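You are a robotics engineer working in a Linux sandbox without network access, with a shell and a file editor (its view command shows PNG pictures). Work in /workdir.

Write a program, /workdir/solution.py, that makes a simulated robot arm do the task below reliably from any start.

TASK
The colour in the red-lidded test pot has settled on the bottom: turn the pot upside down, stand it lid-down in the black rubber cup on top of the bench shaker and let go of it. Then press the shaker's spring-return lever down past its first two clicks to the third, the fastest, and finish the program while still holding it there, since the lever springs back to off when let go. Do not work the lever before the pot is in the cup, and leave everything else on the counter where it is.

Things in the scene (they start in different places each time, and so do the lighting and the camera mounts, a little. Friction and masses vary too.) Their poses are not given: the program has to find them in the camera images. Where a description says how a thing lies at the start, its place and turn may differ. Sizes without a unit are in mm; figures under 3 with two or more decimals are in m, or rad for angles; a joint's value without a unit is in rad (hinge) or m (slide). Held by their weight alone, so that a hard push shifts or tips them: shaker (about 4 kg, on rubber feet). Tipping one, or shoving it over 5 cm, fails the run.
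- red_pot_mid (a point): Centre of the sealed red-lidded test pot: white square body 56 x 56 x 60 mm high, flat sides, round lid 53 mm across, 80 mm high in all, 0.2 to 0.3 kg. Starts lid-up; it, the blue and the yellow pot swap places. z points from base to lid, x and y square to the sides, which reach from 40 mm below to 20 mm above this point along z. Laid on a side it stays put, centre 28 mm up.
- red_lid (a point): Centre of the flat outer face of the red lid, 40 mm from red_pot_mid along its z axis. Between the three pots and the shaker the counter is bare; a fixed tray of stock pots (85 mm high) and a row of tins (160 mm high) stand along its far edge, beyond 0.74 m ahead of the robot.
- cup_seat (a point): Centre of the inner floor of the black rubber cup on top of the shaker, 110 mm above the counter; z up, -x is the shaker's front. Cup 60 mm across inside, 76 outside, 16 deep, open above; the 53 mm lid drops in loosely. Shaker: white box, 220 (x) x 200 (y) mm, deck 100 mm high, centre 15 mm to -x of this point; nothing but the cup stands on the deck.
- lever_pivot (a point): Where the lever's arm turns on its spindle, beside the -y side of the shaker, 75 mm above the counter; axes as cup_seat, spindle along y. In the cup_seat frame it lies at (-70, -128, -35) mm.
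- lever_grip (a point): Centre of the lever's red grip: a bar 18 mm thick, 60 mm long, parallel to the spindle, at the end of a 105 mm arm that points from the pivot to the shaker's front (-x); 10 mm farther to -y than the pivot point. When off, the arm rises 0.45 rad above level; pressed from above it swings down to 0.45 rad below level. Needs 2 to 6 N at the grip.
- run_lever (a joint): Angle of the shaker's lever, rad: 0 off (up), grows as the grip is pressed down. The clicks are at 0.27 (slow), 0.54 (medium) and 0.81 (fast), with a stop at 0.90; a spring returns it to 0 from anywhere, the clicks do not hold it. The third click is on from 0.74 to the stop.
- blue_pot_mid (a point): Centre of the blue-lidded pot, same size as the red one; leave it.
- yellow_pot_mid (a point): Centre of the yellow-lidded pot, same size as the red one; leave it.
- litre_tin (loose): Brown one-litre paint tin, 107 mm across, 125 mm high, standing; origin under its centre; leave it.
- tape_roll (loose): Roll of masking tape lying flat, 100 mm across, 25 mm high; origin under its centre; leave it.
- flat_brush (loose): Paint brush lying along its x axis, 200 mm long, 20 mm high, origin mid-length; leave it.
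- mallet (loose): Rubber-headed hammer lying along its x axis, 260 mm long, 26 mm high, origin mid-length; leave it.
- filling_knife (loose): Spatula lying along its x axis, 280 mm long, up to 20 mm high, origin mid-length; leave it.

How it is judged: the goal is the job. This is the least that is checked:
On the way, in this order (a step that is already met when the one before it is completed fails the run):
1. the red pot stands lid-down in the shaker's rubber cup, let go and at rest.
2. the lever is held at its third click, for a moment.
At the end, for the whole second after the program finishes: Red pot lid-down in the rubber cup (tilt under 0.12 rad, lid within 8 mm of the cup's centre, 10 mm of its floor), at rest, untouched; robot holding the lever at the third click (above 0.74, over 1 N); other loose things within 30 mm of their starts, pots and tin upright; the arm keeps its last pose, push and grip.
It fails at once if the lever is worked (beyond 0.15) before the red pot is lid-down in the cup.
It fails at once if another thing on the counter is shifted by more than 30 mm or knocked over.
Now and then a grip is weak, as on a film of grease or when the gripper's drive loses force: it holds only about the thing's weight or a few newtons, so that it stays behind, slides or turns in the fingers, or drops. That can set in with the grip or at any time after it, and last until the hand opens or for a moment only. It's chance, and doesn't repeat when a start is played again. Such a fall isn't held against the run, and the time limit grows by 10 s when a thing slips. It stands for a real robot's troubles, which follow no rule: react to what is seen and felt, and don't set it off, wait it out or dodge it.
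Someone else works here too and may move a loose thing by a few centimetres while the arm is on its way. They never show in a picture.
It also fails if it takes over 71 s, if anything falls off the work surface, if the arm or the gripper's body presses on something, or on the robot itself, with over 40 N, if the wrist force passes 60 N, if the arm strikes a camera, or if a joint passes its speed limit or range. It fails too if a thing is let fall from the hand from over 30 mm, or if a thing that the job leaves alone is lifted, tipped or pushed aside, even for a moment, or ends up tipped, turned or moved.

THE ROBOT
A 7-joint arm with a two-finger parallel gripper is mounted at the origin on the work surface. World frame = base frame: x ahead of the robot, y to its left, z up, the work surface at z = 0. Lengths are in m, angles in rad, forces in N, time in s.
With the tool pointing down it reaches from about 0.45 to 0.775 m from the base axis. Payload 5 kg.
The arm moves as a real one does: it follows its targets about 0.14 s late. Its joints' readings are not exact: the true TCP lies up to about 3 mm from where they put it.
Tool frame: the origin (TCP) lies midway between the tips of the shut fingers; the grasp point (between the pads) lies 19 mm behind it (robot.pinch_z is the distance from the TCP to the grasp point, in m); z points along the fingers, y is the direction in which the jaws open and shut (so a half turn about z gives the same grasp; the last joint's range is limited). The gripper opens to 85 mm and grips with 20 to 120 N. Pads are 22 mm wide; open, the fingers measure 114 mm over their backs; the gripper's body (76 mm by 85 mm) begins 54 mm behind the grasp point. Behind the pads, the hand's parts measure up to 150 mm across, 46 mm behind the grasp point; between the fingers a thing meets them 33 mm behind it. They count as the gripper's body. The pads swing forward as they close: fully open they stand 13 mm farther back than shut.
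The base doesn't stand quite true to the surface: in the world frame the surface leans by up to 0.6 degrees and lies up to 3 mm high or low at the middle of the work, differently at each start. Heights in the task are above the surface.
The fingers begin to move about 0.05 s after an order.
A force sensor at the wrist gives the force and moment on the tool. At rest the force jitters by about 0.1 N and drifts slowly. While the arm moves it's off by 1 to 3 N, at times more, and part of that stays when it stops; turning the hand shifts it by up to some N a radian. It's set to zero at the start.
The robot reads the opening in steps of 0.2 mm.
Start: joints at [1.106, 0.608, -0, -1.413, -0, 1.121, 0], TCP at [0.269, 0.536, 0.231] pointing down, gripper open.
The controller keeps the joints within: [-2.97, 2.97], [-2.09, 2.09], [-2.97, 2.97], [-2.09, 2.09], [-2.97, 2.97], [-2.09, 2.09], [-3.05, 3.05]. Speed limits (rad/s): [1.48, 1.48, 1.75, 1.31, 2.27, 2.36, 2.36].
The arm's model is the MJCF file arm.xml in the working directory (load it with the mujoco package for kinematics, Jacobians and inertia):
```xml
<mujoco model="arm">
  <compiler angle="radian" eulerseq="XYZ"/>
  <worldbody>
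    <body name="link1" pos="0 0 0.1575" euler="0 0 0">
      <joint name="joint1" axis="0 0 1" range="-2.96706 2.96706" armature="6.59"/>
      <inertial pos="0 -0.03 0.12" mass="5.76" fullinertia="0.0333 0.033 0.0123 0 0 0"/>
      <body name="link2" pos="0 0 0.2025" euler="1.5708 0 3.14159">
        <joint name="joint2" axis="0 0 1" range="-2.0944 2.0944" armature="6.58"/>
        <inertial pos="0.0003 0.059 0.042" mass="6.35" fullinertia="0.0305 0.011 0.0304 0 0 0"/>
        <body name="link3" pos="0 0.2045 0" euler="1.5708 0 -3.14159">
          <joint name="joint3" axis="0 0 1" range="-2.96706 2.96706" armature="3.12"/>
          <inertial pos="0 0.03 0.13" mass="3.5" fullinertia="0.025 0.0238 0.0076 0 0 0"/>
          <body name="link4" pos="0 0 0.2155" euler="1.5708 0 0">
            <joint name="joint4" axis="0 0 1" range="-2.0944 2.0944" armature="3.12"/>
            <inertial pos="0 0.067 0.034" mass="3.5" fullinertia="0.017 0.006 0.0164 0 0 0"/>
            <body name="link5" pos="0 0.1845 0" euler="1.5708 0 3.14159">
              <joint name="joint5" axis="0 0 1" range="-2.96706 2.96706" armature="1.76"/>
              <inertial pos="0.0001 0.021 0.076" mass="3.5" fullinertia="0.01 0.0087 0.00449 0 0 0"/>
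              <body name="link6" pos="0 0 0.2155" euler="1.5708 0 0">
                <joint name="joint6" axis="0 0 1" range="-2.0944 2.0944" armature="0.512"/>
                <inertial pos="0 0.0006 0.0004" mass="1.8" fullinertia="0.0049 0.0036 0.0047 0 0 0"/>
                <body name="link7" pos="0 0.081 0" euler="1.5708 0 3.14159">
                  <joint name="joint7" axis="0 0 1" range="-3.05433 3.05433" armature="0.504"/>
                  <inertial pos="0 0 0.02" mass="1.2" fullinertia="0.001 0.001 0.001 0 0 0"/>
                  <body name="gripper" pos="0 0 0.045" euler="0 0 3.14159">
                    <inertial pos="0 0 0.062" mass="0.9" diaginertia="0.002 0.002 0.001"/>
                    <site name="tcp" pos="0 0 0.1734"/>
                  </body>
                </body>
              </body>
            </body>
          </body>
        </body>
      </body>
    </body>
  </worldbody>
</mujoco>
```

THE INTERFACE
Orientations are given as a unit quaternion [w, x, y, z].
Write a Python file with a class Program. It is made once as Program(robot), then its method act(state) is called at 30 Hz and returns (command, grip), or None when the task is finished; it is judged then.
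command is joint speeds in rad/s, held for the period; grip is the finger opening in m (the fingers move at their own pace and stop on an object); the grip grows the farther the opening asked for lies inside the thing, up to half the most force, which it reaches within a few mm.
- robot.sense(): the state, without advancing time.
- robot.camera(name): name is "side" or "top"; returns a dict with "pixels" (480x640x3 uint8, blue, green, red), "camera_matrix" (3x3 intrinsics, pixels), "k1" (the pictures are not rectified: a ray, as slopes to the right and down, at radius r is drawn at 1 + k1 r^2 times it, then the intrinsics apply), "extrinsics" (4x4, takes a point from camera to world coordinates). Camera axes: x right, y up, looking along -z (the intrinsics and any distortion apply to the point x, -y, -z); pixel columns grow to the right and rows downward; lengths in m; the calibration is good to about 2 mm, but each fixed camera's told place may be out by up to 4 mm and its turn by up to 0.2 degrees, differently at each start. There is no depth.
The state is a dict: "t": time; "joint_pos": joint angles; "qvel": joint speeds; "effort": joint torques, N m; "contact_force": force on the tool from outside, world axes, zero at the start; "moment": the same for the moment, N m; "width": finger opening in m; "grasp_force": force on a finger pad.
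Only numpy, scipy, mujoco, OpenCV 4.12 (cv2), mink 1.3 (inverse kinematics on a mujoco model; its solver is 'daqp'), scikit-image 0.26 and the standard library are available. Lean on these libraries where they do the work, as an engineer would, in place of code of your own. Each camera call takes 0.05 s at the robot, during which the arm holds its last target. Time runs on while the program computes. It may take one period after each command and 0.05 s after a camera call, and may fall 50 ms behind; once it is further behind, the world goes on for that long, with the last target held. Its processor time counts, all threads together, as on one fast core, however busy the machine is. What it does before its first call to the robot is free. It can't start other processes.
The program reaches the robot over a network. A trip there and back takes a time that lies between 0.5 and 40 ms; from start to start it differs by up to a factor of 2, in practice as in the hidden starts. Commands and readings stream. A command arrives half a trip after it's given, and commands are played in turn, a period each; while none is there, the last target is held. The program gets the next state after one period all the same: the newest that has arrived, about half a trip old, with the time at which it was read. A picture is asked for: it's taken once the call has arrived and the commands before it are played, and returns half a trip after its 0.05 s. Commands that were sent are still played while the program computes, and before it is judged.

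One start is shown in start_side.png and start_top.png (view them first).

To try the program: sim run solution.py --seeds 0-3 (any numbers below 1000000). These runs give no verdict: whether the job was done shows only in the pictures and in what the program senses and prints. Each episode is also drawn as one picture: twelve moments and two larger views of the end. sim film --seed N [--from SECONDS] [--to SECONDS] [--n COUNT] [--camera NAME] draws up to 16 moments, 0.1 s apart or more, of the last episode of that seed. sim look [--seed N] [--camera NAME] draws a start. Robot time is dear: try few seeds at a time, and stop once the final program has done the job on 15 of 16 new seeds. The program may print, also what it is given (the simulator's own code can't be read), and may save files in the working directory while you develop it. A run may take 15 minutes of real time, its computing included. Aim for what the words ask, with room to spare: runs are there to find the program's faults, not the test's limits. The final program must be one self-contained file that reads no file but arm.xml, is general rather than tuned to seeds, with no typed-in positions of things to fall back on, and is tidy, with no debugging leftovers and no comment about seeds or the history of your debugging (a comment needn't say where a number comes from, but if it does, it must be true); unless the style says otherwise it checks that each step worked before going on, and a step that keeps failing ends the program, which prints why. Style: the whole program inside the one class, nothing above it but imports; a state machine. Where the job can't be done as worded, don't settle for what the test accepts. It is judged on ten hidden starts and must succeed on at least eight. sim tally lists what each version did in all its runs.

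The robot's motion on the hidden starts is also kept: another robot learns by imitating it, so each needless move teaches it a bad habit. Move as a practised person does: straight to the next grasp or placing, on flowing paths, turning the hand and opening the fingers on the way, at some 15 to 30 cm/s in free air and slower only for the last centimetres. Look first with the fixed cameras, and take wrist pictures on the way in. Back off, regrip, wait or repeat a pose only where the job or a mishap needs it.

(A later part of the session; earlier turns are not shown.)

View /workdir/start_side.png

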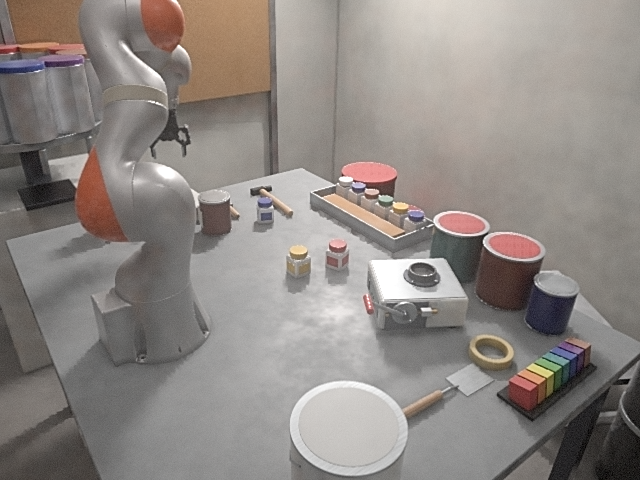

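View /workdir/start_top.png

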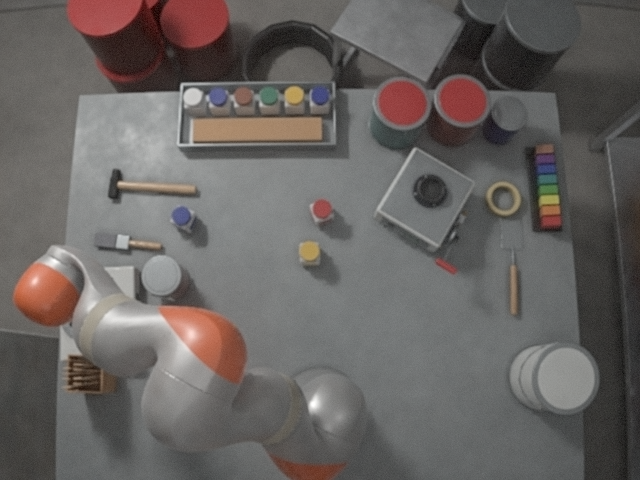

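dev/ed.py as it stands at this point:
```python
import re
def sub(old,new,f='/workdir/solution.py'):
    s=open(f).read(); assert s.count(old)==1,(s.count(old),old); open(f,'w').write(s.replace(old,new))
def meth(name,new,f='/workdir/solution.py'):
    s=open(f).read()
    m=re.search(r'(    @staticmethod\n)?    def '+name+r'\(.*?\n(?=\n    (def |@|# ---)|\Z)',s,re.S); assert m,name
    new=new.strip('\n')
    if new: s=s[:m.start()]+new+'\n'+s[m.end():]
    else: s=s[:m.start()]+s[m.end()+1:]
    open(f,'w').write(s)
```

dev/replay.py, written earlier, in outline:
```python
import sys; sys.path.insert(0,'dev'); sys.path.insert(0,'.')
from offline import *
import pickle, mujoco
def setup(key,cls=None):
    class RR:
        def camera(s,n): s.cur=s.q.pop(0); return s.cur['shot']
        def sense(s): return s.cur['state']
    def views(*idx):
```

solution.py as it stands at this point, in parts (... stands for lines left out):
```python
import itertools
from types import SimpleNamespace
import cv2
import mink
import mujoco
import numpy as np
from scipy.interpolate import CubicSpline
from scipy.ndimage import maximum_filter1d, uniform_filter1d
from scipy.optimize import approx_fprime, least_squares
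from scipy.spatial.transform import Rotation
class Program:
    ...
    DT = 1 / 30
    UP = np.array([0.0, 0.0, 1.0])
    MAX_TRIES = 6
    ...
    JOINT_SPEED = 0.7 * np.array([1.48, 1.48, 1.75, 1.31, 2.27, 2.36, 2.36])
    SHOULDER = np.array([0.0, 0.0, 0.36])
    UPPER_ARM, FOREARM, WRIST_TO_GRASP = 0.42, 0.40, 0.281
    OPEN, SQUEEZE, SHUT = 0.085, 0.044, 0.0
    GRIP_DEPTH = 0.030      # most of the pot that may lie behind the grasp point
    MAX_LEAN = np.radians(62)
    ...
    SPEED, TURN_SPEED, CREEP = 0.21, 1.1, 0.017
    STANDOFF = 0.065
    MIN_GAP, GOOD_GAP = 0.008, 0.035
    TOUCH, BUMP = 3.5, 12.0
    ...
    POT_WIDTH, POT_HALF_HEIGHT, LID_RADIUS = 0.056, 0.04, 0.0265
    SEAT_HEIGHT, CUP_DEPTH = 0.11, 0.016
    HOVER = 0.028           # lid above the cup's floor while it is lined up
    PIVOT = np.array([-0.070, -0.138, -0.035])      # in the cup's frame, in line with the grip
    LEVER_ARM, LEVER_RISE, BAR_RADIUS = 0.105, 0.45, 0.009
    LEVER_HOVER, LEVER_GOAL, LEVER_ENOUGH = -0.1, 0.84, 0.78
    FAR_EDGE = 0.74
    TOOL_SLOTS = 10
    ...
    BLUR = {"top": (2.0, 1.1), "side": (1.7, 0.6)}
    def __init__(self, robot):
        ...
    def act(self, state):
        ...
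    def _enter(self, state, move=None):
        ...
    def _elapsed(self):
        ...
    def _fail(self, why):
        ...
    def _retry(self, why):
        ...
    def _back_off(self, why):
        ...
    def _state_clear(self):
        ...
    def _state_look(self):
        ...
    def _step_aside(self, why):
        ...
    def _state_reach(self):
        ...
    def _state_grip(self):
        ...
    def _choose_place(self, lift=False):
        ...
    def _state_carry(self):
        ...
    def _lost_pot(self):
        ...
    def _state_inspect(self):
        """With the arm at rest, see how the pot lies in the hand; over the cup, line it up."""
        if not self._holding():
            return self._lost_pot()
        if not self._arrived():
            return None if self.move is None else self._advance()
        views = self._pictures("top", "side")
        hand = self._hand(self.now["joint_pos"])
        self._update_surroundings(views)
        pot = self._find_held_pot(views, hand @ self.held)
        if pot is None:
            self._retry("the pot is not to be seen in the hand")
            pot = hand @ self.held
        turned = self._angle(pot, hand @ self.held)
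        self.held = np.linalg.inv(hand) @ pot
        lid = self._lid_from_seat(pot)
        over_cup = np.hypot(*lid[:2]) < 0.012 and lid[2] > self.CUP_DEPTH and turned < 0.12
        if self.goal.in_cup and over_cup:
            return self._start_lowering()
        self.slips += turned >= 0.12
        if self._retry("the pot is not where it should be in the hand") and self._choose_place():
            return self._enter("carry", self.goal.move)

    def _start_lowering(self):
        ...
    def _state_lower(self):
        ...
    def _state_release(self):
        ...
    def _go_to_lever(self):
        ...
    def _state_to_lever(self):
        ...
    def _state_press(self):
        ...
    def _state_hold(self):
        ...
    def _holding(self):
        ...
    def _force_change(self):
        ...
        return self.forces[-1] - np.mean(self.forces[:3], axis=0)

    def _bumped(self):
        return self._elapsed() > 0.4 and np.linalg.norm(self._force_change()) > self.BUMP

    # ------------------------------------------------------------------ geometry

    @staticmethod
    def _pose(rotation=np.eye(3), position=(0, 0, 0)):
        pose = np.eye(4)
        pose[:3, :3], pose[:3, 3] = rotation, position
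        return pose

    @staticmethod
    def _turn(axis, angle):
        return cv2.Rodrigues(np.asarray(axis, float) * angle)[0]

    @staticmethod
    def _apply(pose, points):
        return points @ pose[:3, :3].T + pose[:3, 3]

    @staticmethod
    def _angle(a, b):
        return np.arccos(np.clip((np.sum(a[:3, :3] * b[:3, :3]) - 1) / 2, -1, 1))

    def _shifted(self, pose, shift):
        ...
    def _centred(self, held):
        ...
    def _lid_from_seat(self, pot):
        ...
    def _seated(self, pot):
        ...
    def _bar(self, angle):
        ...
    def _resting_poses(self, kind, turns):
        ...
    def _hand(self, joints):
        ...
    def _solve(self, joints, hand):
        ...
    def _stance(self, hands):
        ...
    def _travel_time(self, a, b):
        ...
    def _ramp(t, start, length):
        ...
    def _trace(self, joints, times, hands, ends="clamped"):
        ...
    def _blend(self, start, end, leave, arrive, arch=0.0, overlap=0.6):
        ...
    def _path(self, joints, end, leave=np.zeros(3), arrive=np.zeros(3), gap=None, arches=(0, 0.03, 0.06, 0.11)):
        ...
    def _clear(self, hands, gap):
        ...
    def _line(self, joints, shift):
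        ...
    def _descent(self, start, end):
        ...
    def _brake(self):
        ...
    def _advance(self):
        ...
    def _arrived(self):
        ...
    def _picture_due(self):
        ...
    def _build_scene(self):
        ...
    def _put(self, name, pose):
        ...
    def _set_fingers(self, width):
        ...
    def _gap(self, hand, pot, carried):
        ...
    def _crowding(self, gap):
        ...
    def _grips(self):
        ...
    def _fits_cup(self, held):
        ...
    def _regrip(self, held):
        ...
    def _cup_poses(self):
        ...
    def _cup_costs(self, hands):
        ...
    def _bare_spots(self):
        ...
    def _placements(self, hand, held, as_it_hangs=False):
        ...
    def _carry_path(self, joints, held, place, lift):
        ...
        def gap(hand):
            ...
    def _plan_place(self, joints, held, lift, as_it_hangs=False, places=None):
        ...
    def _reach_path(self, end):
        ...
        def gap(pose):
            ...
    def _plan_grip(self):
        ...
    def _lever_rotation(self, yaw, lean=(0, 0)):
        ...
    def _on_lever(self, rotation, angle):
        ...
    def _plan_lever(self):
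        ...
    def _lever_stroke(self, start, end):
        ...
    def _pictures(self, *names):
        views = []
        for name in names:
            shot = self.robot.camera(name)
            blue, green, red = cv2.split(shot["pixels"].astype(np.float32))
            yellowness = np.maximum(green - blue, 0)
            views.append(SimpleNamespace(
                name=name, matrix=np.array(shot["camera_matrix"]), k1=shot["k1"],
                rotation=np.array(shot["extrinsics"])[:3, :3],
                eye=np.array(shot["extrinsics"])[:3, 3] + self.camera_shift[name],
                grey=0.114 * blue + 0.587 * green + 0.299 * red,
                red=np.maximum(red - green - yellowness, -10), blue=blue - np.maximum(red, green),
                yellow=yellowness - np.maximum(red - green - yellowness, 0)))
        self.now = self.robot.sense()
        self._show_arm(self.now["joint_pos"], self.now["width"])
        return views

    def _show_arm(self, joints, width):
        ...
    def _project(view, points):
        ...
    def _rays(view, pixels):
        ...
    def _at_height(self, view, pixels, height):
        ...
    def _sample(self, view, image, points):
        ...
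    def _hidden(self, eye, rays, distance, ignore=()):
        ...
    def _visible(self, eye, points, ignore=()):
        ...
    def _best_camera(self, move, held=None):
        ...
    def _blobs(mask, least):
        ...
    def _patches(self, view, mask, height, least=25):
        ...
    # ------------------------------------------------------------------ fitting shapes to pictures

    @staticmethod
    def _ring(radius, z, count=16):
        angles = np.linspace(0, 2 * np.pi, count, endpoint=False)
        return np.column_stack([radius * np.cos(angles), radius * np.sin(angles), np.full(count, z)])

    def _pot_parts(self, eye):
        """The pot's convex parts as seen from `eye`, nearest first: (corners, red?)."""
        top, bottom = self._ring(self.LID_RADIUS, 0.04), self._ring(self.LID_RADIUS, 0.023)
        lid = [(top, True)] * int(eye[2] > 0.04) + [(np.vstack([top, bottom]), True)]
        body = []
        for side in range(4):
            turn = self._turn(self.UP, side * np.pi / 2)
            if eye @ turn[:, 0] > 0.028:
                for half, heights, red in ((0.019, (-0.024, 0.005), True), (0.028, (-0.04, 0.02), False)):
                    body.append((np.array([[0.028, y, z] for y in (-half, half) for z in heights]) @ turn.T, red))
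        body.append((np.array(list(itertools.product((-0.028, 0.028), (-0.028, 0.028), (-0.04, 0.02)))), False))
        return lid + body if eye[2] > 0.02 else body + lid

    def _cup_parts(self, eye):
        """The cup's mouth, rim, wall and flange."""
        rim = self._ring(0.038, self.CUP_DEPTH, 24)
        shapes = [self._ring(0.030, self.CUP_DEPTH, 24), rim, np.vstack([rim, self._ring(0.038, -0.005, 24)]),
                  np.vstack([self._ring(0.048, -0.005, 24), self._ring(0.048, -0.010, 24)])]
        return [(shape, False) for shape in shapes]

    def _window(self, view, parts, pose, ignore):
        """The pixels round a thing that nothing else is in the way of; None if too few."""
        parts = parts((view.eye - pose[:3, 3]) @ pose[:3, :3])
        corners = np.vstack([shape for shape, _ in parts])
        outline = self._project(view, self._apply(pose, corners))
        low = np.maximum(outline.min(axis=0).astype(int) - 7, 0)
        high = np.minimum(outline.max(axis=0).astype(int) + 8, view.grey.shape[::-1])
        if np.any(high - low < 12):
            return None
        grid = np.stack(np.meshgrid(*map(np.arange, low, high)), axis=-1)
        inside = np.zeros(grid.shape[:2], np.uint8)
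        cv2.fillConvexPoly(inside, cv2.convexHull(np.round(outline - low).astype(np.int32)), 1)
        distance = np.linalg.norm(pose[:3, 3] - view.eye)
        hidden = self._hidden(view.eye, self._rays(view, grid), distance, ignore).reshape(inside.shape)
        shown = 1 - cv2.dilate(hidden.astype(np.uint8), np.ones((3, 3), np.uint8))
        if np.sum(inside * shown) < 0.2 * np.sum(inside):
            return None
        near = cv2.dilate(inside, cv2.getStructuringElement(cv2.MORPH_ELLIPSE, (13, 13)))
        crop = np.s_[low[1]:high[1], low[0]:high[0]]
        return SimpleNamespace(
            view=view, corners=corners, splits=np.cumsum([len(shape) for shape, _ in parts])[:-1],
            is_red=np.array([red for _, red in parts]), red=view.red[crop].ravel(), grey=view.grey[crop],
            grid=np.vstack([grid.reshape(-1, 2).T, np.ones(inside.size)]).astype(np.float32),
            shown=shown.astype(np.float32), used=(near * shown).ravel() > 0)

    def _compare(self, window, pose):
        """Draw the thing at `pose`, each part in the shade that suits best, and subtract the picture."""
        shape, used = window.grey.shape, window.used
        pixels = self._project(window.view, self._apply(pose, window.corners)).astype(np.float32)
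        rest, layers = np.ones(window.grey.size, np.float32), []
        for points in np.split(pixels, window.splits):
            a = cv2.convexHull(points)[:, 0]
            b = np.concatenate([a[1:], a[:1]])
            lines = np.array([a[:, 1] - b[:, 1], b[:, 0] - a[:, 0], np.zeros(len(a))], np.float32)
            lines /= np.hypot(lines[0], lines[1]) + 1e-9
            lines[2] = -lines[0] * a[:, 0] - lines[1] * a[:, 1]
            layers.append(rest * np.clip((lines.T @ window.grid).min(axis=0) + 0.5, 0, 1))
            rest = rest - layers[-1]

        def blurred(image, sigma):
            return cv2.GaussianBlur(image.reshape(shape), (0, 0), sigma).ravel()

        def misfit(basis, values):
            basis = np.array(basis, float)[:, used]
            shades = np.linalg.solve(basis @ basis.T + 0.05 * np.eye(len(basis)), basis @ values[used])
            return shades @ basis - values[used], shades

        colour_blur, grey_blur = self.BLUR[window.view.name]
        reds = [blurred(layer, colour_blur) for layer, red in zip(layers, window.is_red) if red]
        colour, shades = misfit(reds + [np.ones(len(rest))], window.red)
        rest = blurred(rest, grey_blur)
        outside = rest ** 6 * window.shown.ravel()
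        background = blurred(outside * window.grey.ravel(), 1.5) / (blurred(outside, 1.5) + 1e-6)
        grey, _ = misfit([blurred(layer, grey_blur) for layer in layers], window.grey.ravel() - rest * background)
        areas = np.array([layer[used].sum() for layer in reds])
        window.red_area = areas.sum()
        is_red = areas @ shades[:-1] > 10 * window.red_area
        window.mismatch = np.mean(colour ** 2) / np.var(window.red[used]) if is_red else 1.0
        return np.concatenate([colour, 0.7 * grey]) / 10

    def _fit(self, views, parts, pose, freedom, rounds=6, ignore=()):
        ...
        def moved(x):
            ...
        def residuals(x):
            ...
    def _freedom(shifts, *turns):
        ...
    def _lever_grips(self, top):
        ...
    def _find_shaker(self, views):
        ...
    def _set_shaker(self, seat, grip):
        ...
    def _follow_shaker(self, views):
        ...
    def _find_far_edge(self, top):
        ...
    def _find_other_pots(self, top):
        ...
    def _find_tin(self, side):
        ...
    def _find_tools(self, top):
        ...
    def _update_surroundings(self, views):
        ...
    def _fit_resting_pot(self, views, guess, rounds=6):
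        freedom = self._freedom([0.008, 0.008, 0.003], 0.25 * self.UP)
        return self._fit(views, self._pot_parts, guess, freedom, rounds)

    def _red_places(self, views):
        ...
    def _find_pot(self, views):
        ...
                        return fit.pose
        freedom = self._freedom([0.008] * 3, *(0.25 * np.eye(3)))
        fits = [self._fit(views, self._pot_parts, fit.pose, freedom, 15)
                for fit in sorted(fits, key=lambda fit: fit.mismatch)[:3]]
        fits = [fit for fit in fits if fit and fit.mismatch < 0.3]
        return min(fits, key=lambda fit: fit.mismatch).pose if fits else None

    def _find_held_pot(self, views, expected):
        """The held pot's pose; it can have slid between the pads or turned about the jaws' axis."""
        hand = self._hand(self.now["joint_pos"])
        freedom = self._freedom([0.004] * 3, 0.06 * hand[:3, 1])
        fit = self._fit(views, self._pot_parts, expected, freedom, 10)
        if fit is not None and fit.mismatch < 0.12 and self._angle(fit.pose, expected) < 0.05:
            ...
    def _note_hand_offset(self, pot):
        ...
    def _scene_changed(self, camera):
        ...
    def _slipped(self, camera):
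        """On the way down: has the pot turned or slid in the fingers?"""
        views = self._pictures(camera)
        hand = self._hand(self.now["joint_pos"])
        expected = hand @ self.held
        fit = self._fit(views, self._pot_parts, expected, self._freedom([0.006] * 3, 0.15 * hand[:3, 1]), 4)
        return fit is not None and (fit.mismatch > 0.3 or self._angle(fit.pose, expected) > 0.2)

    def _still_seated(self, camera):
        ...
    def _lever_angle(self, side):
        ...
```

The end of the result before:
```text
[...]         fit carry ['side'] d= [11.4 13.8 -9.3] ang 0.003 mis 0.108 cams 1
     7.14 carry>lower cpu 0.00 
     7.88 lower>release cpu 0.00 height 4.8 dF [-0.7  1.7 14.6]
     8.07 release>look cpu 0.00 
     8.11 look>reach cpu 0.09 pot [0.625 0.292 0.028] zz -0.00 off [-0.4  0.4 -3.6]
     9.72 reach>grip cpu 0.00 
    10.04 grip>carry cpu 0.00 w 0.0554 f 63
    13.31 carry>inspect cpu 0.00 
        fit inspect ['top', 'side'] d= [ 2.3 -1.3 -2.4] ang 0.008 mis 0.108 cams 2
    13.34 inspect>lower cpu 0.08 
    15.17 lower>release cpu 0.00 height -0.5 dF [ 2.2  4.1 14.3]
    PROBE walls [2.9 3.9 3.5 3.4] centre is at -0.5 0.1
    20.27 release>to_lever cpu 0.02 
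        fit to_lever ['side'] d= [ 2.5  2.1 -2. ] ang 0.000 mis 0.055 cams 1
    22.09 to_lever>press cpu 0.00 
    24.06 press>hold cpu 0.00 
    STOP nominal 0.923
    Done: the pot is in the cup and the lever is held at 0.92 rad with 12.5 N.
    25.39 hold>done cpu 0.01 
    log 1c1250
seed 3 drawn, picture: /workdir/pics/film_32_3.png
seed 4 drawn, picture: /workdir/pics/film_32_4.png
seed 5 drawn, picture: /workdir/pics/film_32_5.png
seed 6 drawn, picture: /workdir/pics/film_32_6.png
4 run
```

```bash
cd /workdir; python dev/replay.py 239697 16
```

View /workdir/dev/m.png

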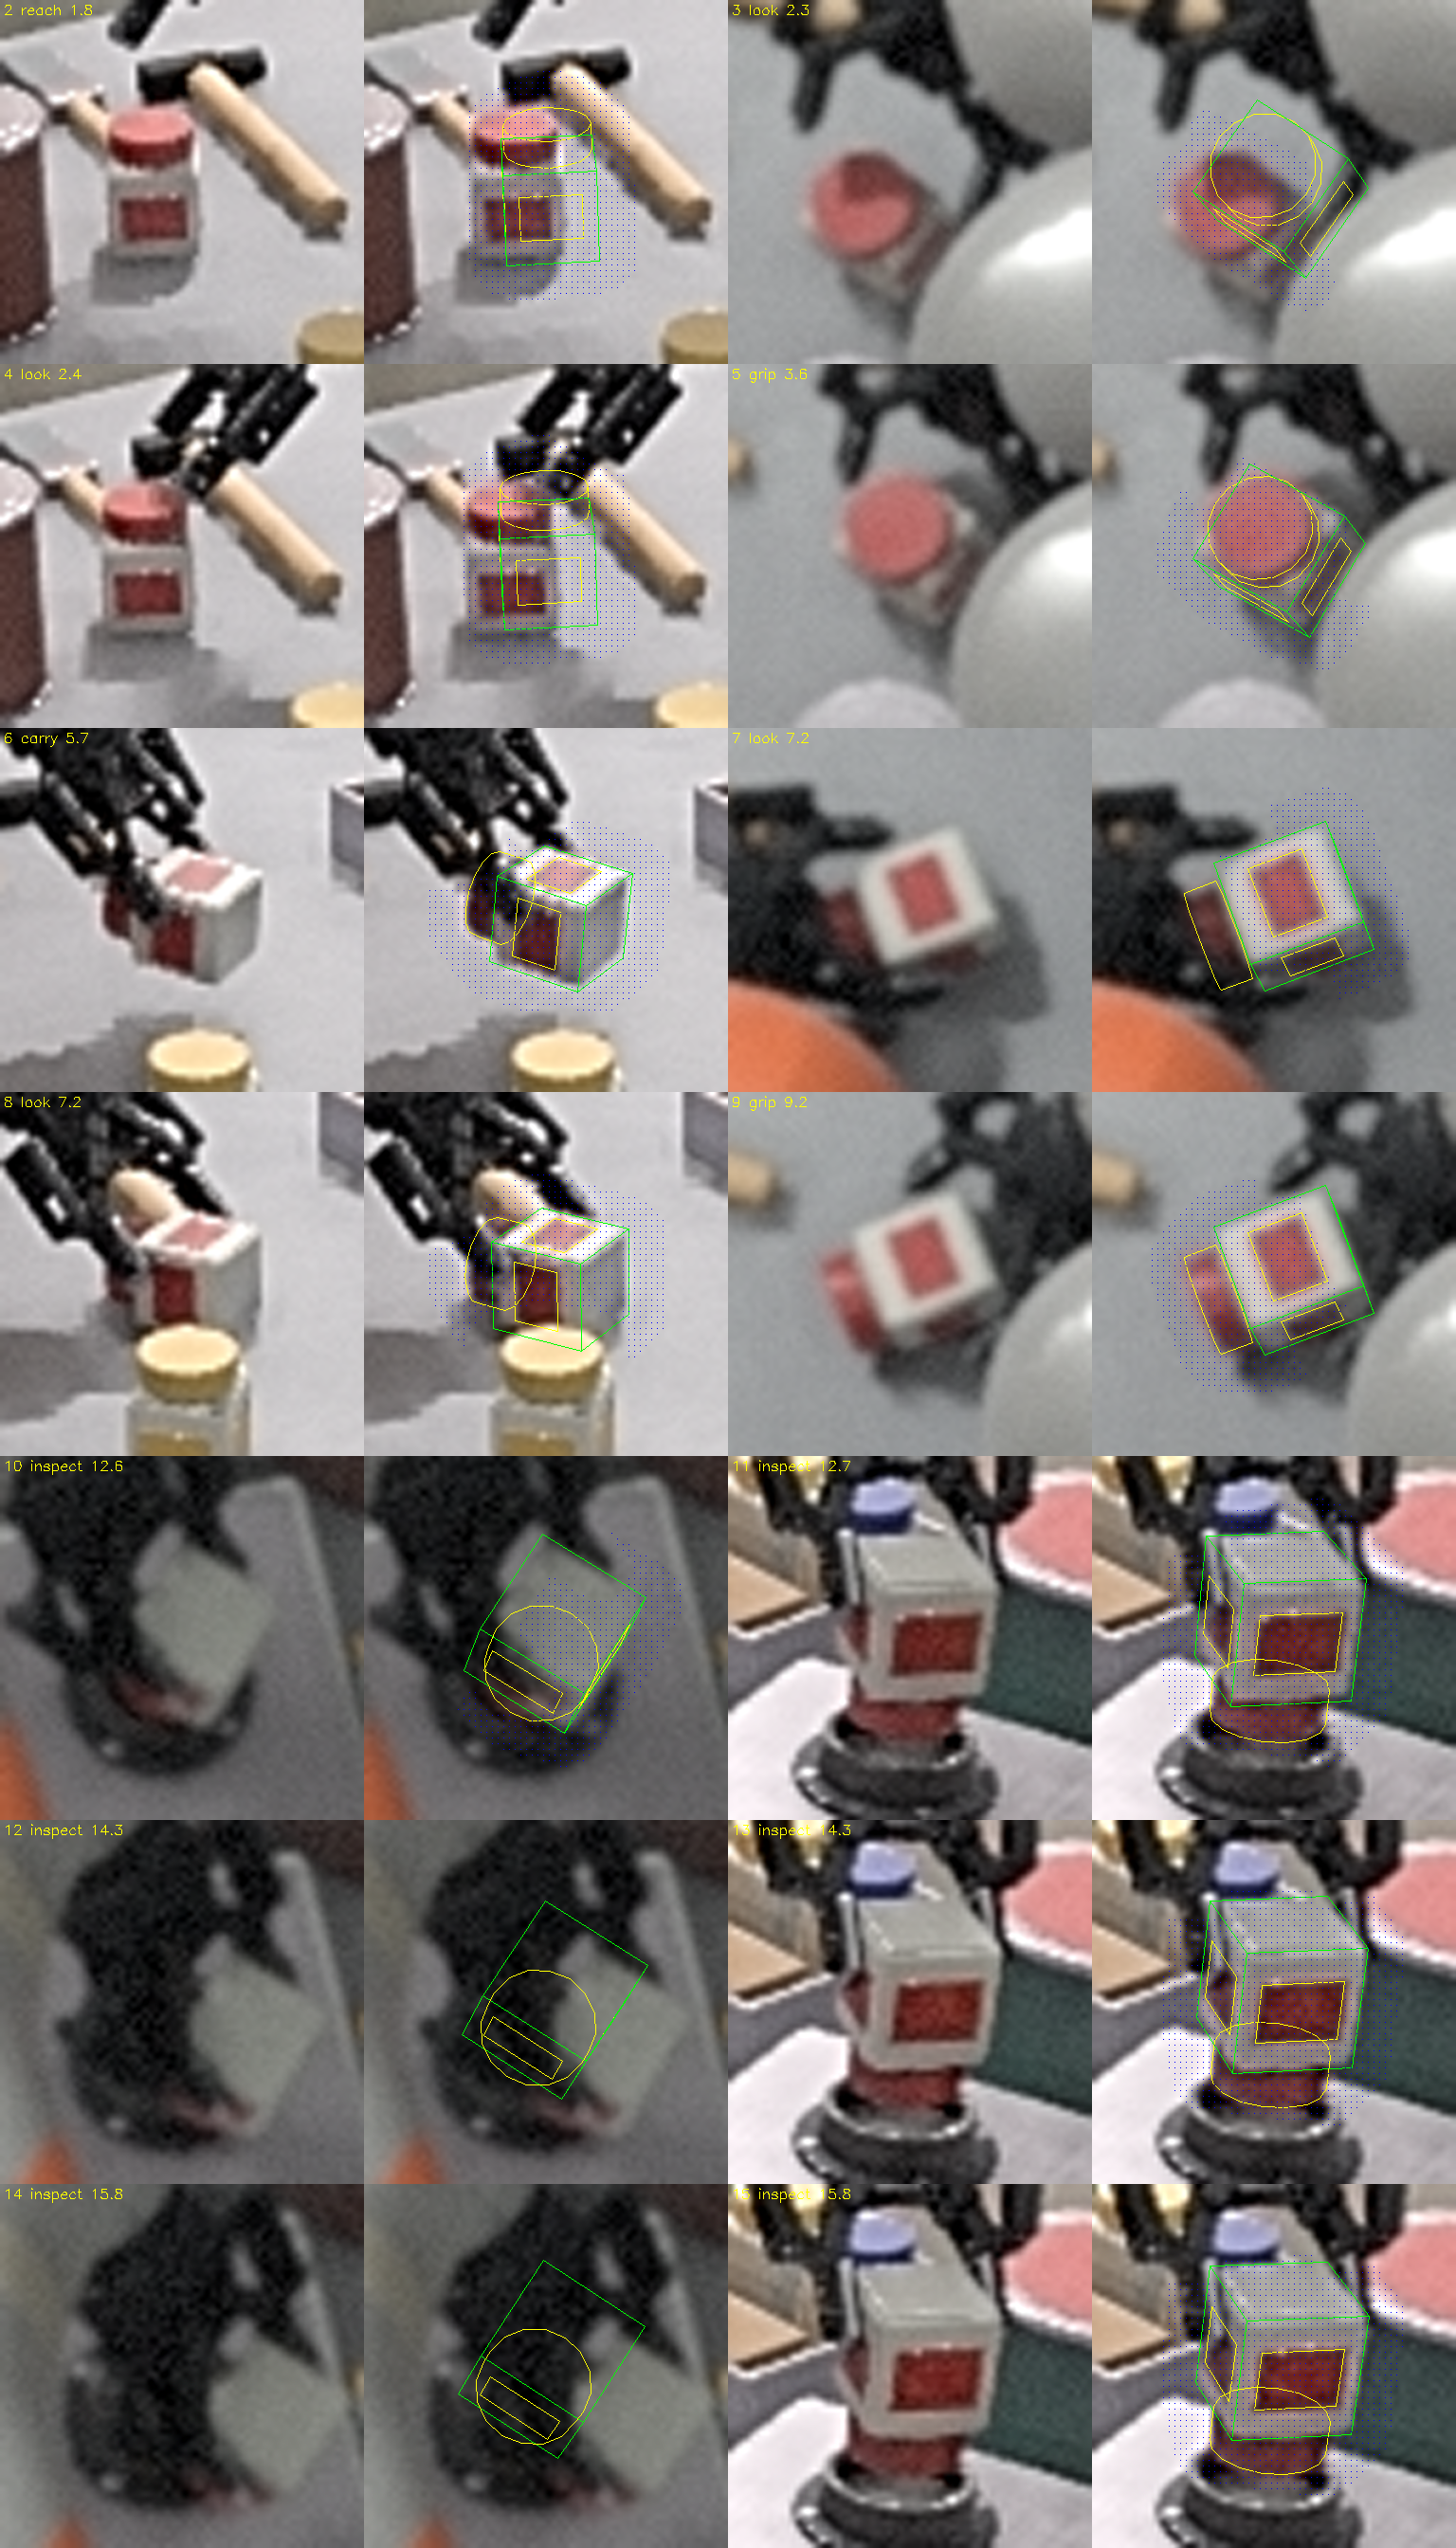

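```bash
cd /workdir; cat > dev/e5.py <<'E'
from ed import *
meth('_pot_parts','''
    def _pot_parts(self, eye):
        """The pot's convex parts as seen from `eye`, nearest first: (corners, red?).

        Its edges are rounded, and each side carries a red label.
        """
        top, bottom = self._ring(0.026, 0.04), self._ring(0.026, 0.023)
        lid = [(top, True)] * int(eye[2] > 0.04) + [(np.vstack([top, bottom]), True)]
        label = np.array(list(itertools.product([0.028], (-0.0193, 0.0193), (-0.024, 0.0046))))
        face = np.array(list(itertools.product([0.028], (-0.0235, 0.0235), (-0.036, 0.015))))
        hull = [np.array(list(itertools.product((-0.0235, 0.0235), (-0.0235, 0.0235), (-0.04, 0.02))))]
        body = []
        for side in range(4):
            turn = self._turn(self.UP, side * np.pi / 2)
            hull.append(face @ turn.T)
            if eye @ turn[:, 0] > 0.028:
                body += [(label @ turn.T, True), (hull[-1], False)]
        body.append((np.vstack(hull), False))
        return lid + body if eye[2] > 0.02 else body + lid
''')
sub('''        pixels = self._project(window.view, self._apply(pose, window.corners)).astype(np.float32)
''','''        # Drawn at a fixed distance: a thing's size in these pictures is too poor a guide to its depth.
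        ray = pose[:3, 3] - window.view.eye
        pose = self._shifted(pose, ray * (window.distance / np.linalg.norm(ray) - 1))
        pixels = self._project(window.view, self._apply(pose, window.corners)).astype(np.float32)
''')
sub('view=view, corners=corners,','view=view, distance=distance, corners=corners,')
sub('np.maximum(red - green - yellowness, -10)','np.maximum(red - green - yellowness, -3)')
sub('''        window.mismatch = np.mean(colour ** 2) / np.var(window.red[used]) if is_red else 1.0
''','''        close = blurred(rest, colour_blur)[used] < 0.97
        window.mismatch = np.mean(colour[close] ** 2) / np.var(window.red[used][close]) if is_red else 1.0
''')
sub('''        colour_blur, grey_blur = self.BLUR[window.view.name]
''','''        colour_blur, grey_blur = self.BLUR[window.view.name]
''')
sub('''        rest = blurred(rest, grey_blur)
        outside = rest ** 6 * window.shown.ravel()
        background = blurred(outside * window.grey.ravel(), 1.5) / (blurred(outside, 1.5) + 1e-6)
        grey, _ = misfit([blurred(layer, grey_blur) for layer in layers], window.grey.ravel() - rest * background)
''','''        behind = blurred(rest, grey_blur)
        outside = behind ** 6 * window.shown.ravel()
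        background = blurred(outside * window.grey.ravel(), 1.5) / (blurred(outside, 1.5) + 1e-6)
        grey, _ = misfit([blurred(layer, grey_blur) for layer in layers], window.grey.ravel() - behind * background)
''')
sub('''        window.mismatch = np.mean(colour[close] ** 2) / np.var(window.red[used][close]) if is_red else 1.0
''','''        window.mismatch = 1.0
        if is_red and close.sum() > 10:
            window.mismatch = np.mean(colour[close] ** 2) / (np.var(window.red[used][close]) + 1e-6)
''')
meth('_find_held_pot','''
    def _fit_held_pot(self, views, hand, guess, slide, turn, rounds=8):
        """A held pot can slide between the pads and turn about the jaws' axis, but little else."""
        shifts = (hand[:3, :3] * [slide, 0.0015, slide]).T
        return self._fit(views, self._pot_parts, guess, self._freedom(shifts, *[turn * hand[:3, 1]] * (turn > 0)), rounds)

    def _find_held_pot(self, views, hand):
        """The held pot's pose. It counts as turned in the fingers only if it clearly is."""
        expected = hand @ self.held
        fit = self._fit_held_pot(views, hand, expected, 0.005, 0.12)
        if fit is None or fit.mismatch > self.FAIR_MATCH:
            guesses = [hand @ self._pose(self._turn([0, 1, 0], turn)) @ self.held for turn in np.arange(-2, 2.1, 0.4)]
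            guesses += [self._shifted(guess, -0.015 * self.UP) for guess in guesses]
            fits = [fit for guess in guesses if (fit := self._fit_held_pot(views, hand, guess, 0.008, 0.2, 4))]
            fit = min(fits, key=lambda fit: fit.mismatch, default=None)
        if fit is not None and self._angle(fit.pose, expected) < self.SLIP_TURN:
            fit = self._fit_held_pot(views, hand, self._pose(expected[:3, :3], fit.pose[:3, 3]), 0.003, 0)
        elif fit is not None:
            fit = self._fit_held_pot(views, hand, fit.pose, 0.005, 0.12)
        return fit.pose if fit is not None and fit.mismatch < self.POOR_MATCH else None
''')
meth('_freedom','''
    @staticmethod
    def _freedom(shifts, *turns):
        """Rows for `_fit`: shifts as vectors, or as spreads along x, y and z; turns as rotation vectors."""
        shifts = shifts if np.ndim(shifts) == 2 else np.diag(shifts)
        return np.array([[*shift, 0, 0, 0] for shift in shifts if shift.any()] + [[0, 0, 0, *turn] for turn in turns])
''')
sub('''        pot = self._find_held_pot(views, hand @ self.held)
''','''        pot = self._find_held_pot(views, hand)
''')
sub('''    # Blur of''','''    SLIP_TURN = 0.09
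    GOOD_MATCH, FAIR_MATCH, POOR_MATCH = 0.1, 0.22, 0.35

    # Blur of''')
sub('''        fit = self._fit(views, self._pot_parts, expected, self._freedom([0.006] * 3, 0.15 * hand[:3, 1]), 4)
        return fit is not None and (fit.mismatch > 0.3 or''','''        fit = self._fit(views, self._pot_parts, expected, self._freedom([0.006] * 3, 0.15 * hand[:3, 1]), 4)
        return fit is not None and (fit.mismatch > self.POOR_MATCH or''')
E
cd dev; python e5.py; cd ..
cat > dev/score.py <<'E'
import sys; sys.path.insert(0,'dev')
from replay import *
truth={'922385':(1.9,2.0),'82d1d8':(2.3,1.1),'1c1250':(-.5,.1)}
for key in sys.argv[1:]:
    L,p,views=setup(key); print(key)
    for i,x in enumerate(L['pics']):
        if i<2: continue
        F=[f for f in L['fits'] if abs(f[0]-x['state']['t'])<.02 and f[4]]
        if x['phase']=='inspect' and x['name']=='side':
            V=views(i-1,i); p.held=x['held']; h=p._hand(p.now['joint_pos']); e=h@p.held
            lid=lambda q:(q[:3,3]+.04*q[:3,2])*1000
            f=p._fit_held_pot(V,h,e,.005,.12); q=p._find_held_pot(V,h); old=F[-1][4]['pose']
            tr=truth.get(key); 
            print('  hover mis %.3f ang %.3f'%(f.mismatch,p._angle(f.pose,e)),'new-exp',None if q is None else (lid(q)-lid(e)).round(1),'new-old',(lid(q)-lid(old)).round(1),'ERR',tr and ((lid(q)-lid(old)+(x['cup']-p.cup)[:3,3]*1000)[:2]+tr).round(1),'prior ERR',tr and ((lid(e)-lid(old))[:2]+tr).round(1))
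        elif x['phase'] in('reach','carry','to_lever') or (x['phase']=='look' and x['name']=='side'):
            if not F: continue
            V=views(i-1,i) if x['phase']=='look' else views(i)
            f=p._fit(V,p._pot_parts,F[0][3],p._freedom([.006]*3),4)
            print('  ',x['phase'],x['name'],f and ((f.pose-F[0][3])[:3,3]*1000).round(1),f and 'mis %.3f'%f.mismatch)
        if x['phase']=='hold': break
        if key=='239697' and i>11: break
E
OMP_NUM_THREADS=1 python dev/score.py 239697 922385 82d1d8 1c1250 d662c2 9e22cd e57ab2
```

```text
239697
   reach side [ 8.2 15.9  1.4] mis 0.648
   look side [ 7.1  8.6 -1.5] mis 0.622
   carry side [-2.7 -0.9  1.5] mis 0.181
   look side [ 1.9  3.7 -8.7] mis 0.082
  hover mis 0.063 ang 0.001 new-exp [-2.2 -1.6 -0.5] new-old [-22.  -17.5  14.7] ERR None prior ERR None
922385
   reach top [ 1.  -0.2  0. ] mis 0.004
   carry side [ 1.6 10.7 -5.2] mis 0.139
   look side [-3.8  3.5 -2.7] mis 0.035
  hover mis 0.116 ang 0.009 new-exp [-0.6 -1.2 -5.2] new-old [-1.6 -2.7  0.6] ERR [ 0.3 -0.8] prior ERR [0.8 0.5]
   to_lever side [ 1.6  1.7 -1.8] mis 0.012
82d1d8
   reach top [ 1.3  1.4 -0.3] mis 0.004
   carry side [3.4 3.7 2.6] mis 0.098
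   look side [-0.5 -1.3  2.8] mis 0.042
  hover mis 0.042 ang 0.016 new-exp [ 0.2  0.2 -1.8] new-old [-1.7 -1.9  0.2] ERR [ 0.6 -0.8] prior ERR [ 0.4 -1. ]
   to_lever side [ 1.1  1.6 -2. ] mis 0.006
1c1250
   reach side [ 3.5  1.6 -1.3] mis 0.017
   carry side [ 0.7 -1.3 -0.4] mis 0.114
   look side [ 0.5  3.7 -5.5] mis 0.090
  hover mis 0.073 ang 0.009 new-exp [ 2.1 -1.7 -1.4] new-old [-0.1 -0.1  1. ] ERR [-0.6 -0. ] prior ERR [-2.7  1.7]
   to_lever side [ 8.2  6.6 -4.6] mis 0.017
d662c2
   reach side [-0.6 -0.9  1.4] mis 0.008
   carry top [ 4.3  5.7 -0. ] mis 0.016
   look side [ 5.9  6.9 -8.9] mis 0.018
  hover mis 0.059 ang 0.019 new-exp [-1.1 -0.5 -1. ] new-old [-1.6 -1.3  0.2] ERR None prior ERR None
   look side [-1.1  0.  -0.6] mis 0.016
9e22cd
   reach top [-0.1  0.3 -0.3] mis 0.006
   carry side [-7.6 -2.1 -0.3] mis 0.179
   look side [-1.9  8.1 -8.6] mis 0.115
  hover mis 0.059 ang 0.009 new-exp [ 0.1 -0.6 -0.5] new-old [-0.8 -2.  -0.2] ERR None prior ERR None
   to_lever side [ 2.3  1.8 -2.5] mis 0.045
e57ab2
   reach side [4.6 2.6 2.1] mis 0.569
   look side [ 2.9 -0.2  6.5] mis 0.579
   reach top [-0.2  0.2 -0.5] mis 0.003
   carry side [ 2.2 -3.2  7. ] mis 0.100
   look side [5.1 1.3 2.1] mis 0.034
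  hover mis 0.030 ang 0.009 new-exp [0.1 0.7 2.5] new-old [-1.8 -1.9  1.2] ERR None prior ERR None
   to_lever side [ 0.3  0.9 -0.2] mis 0.017
```

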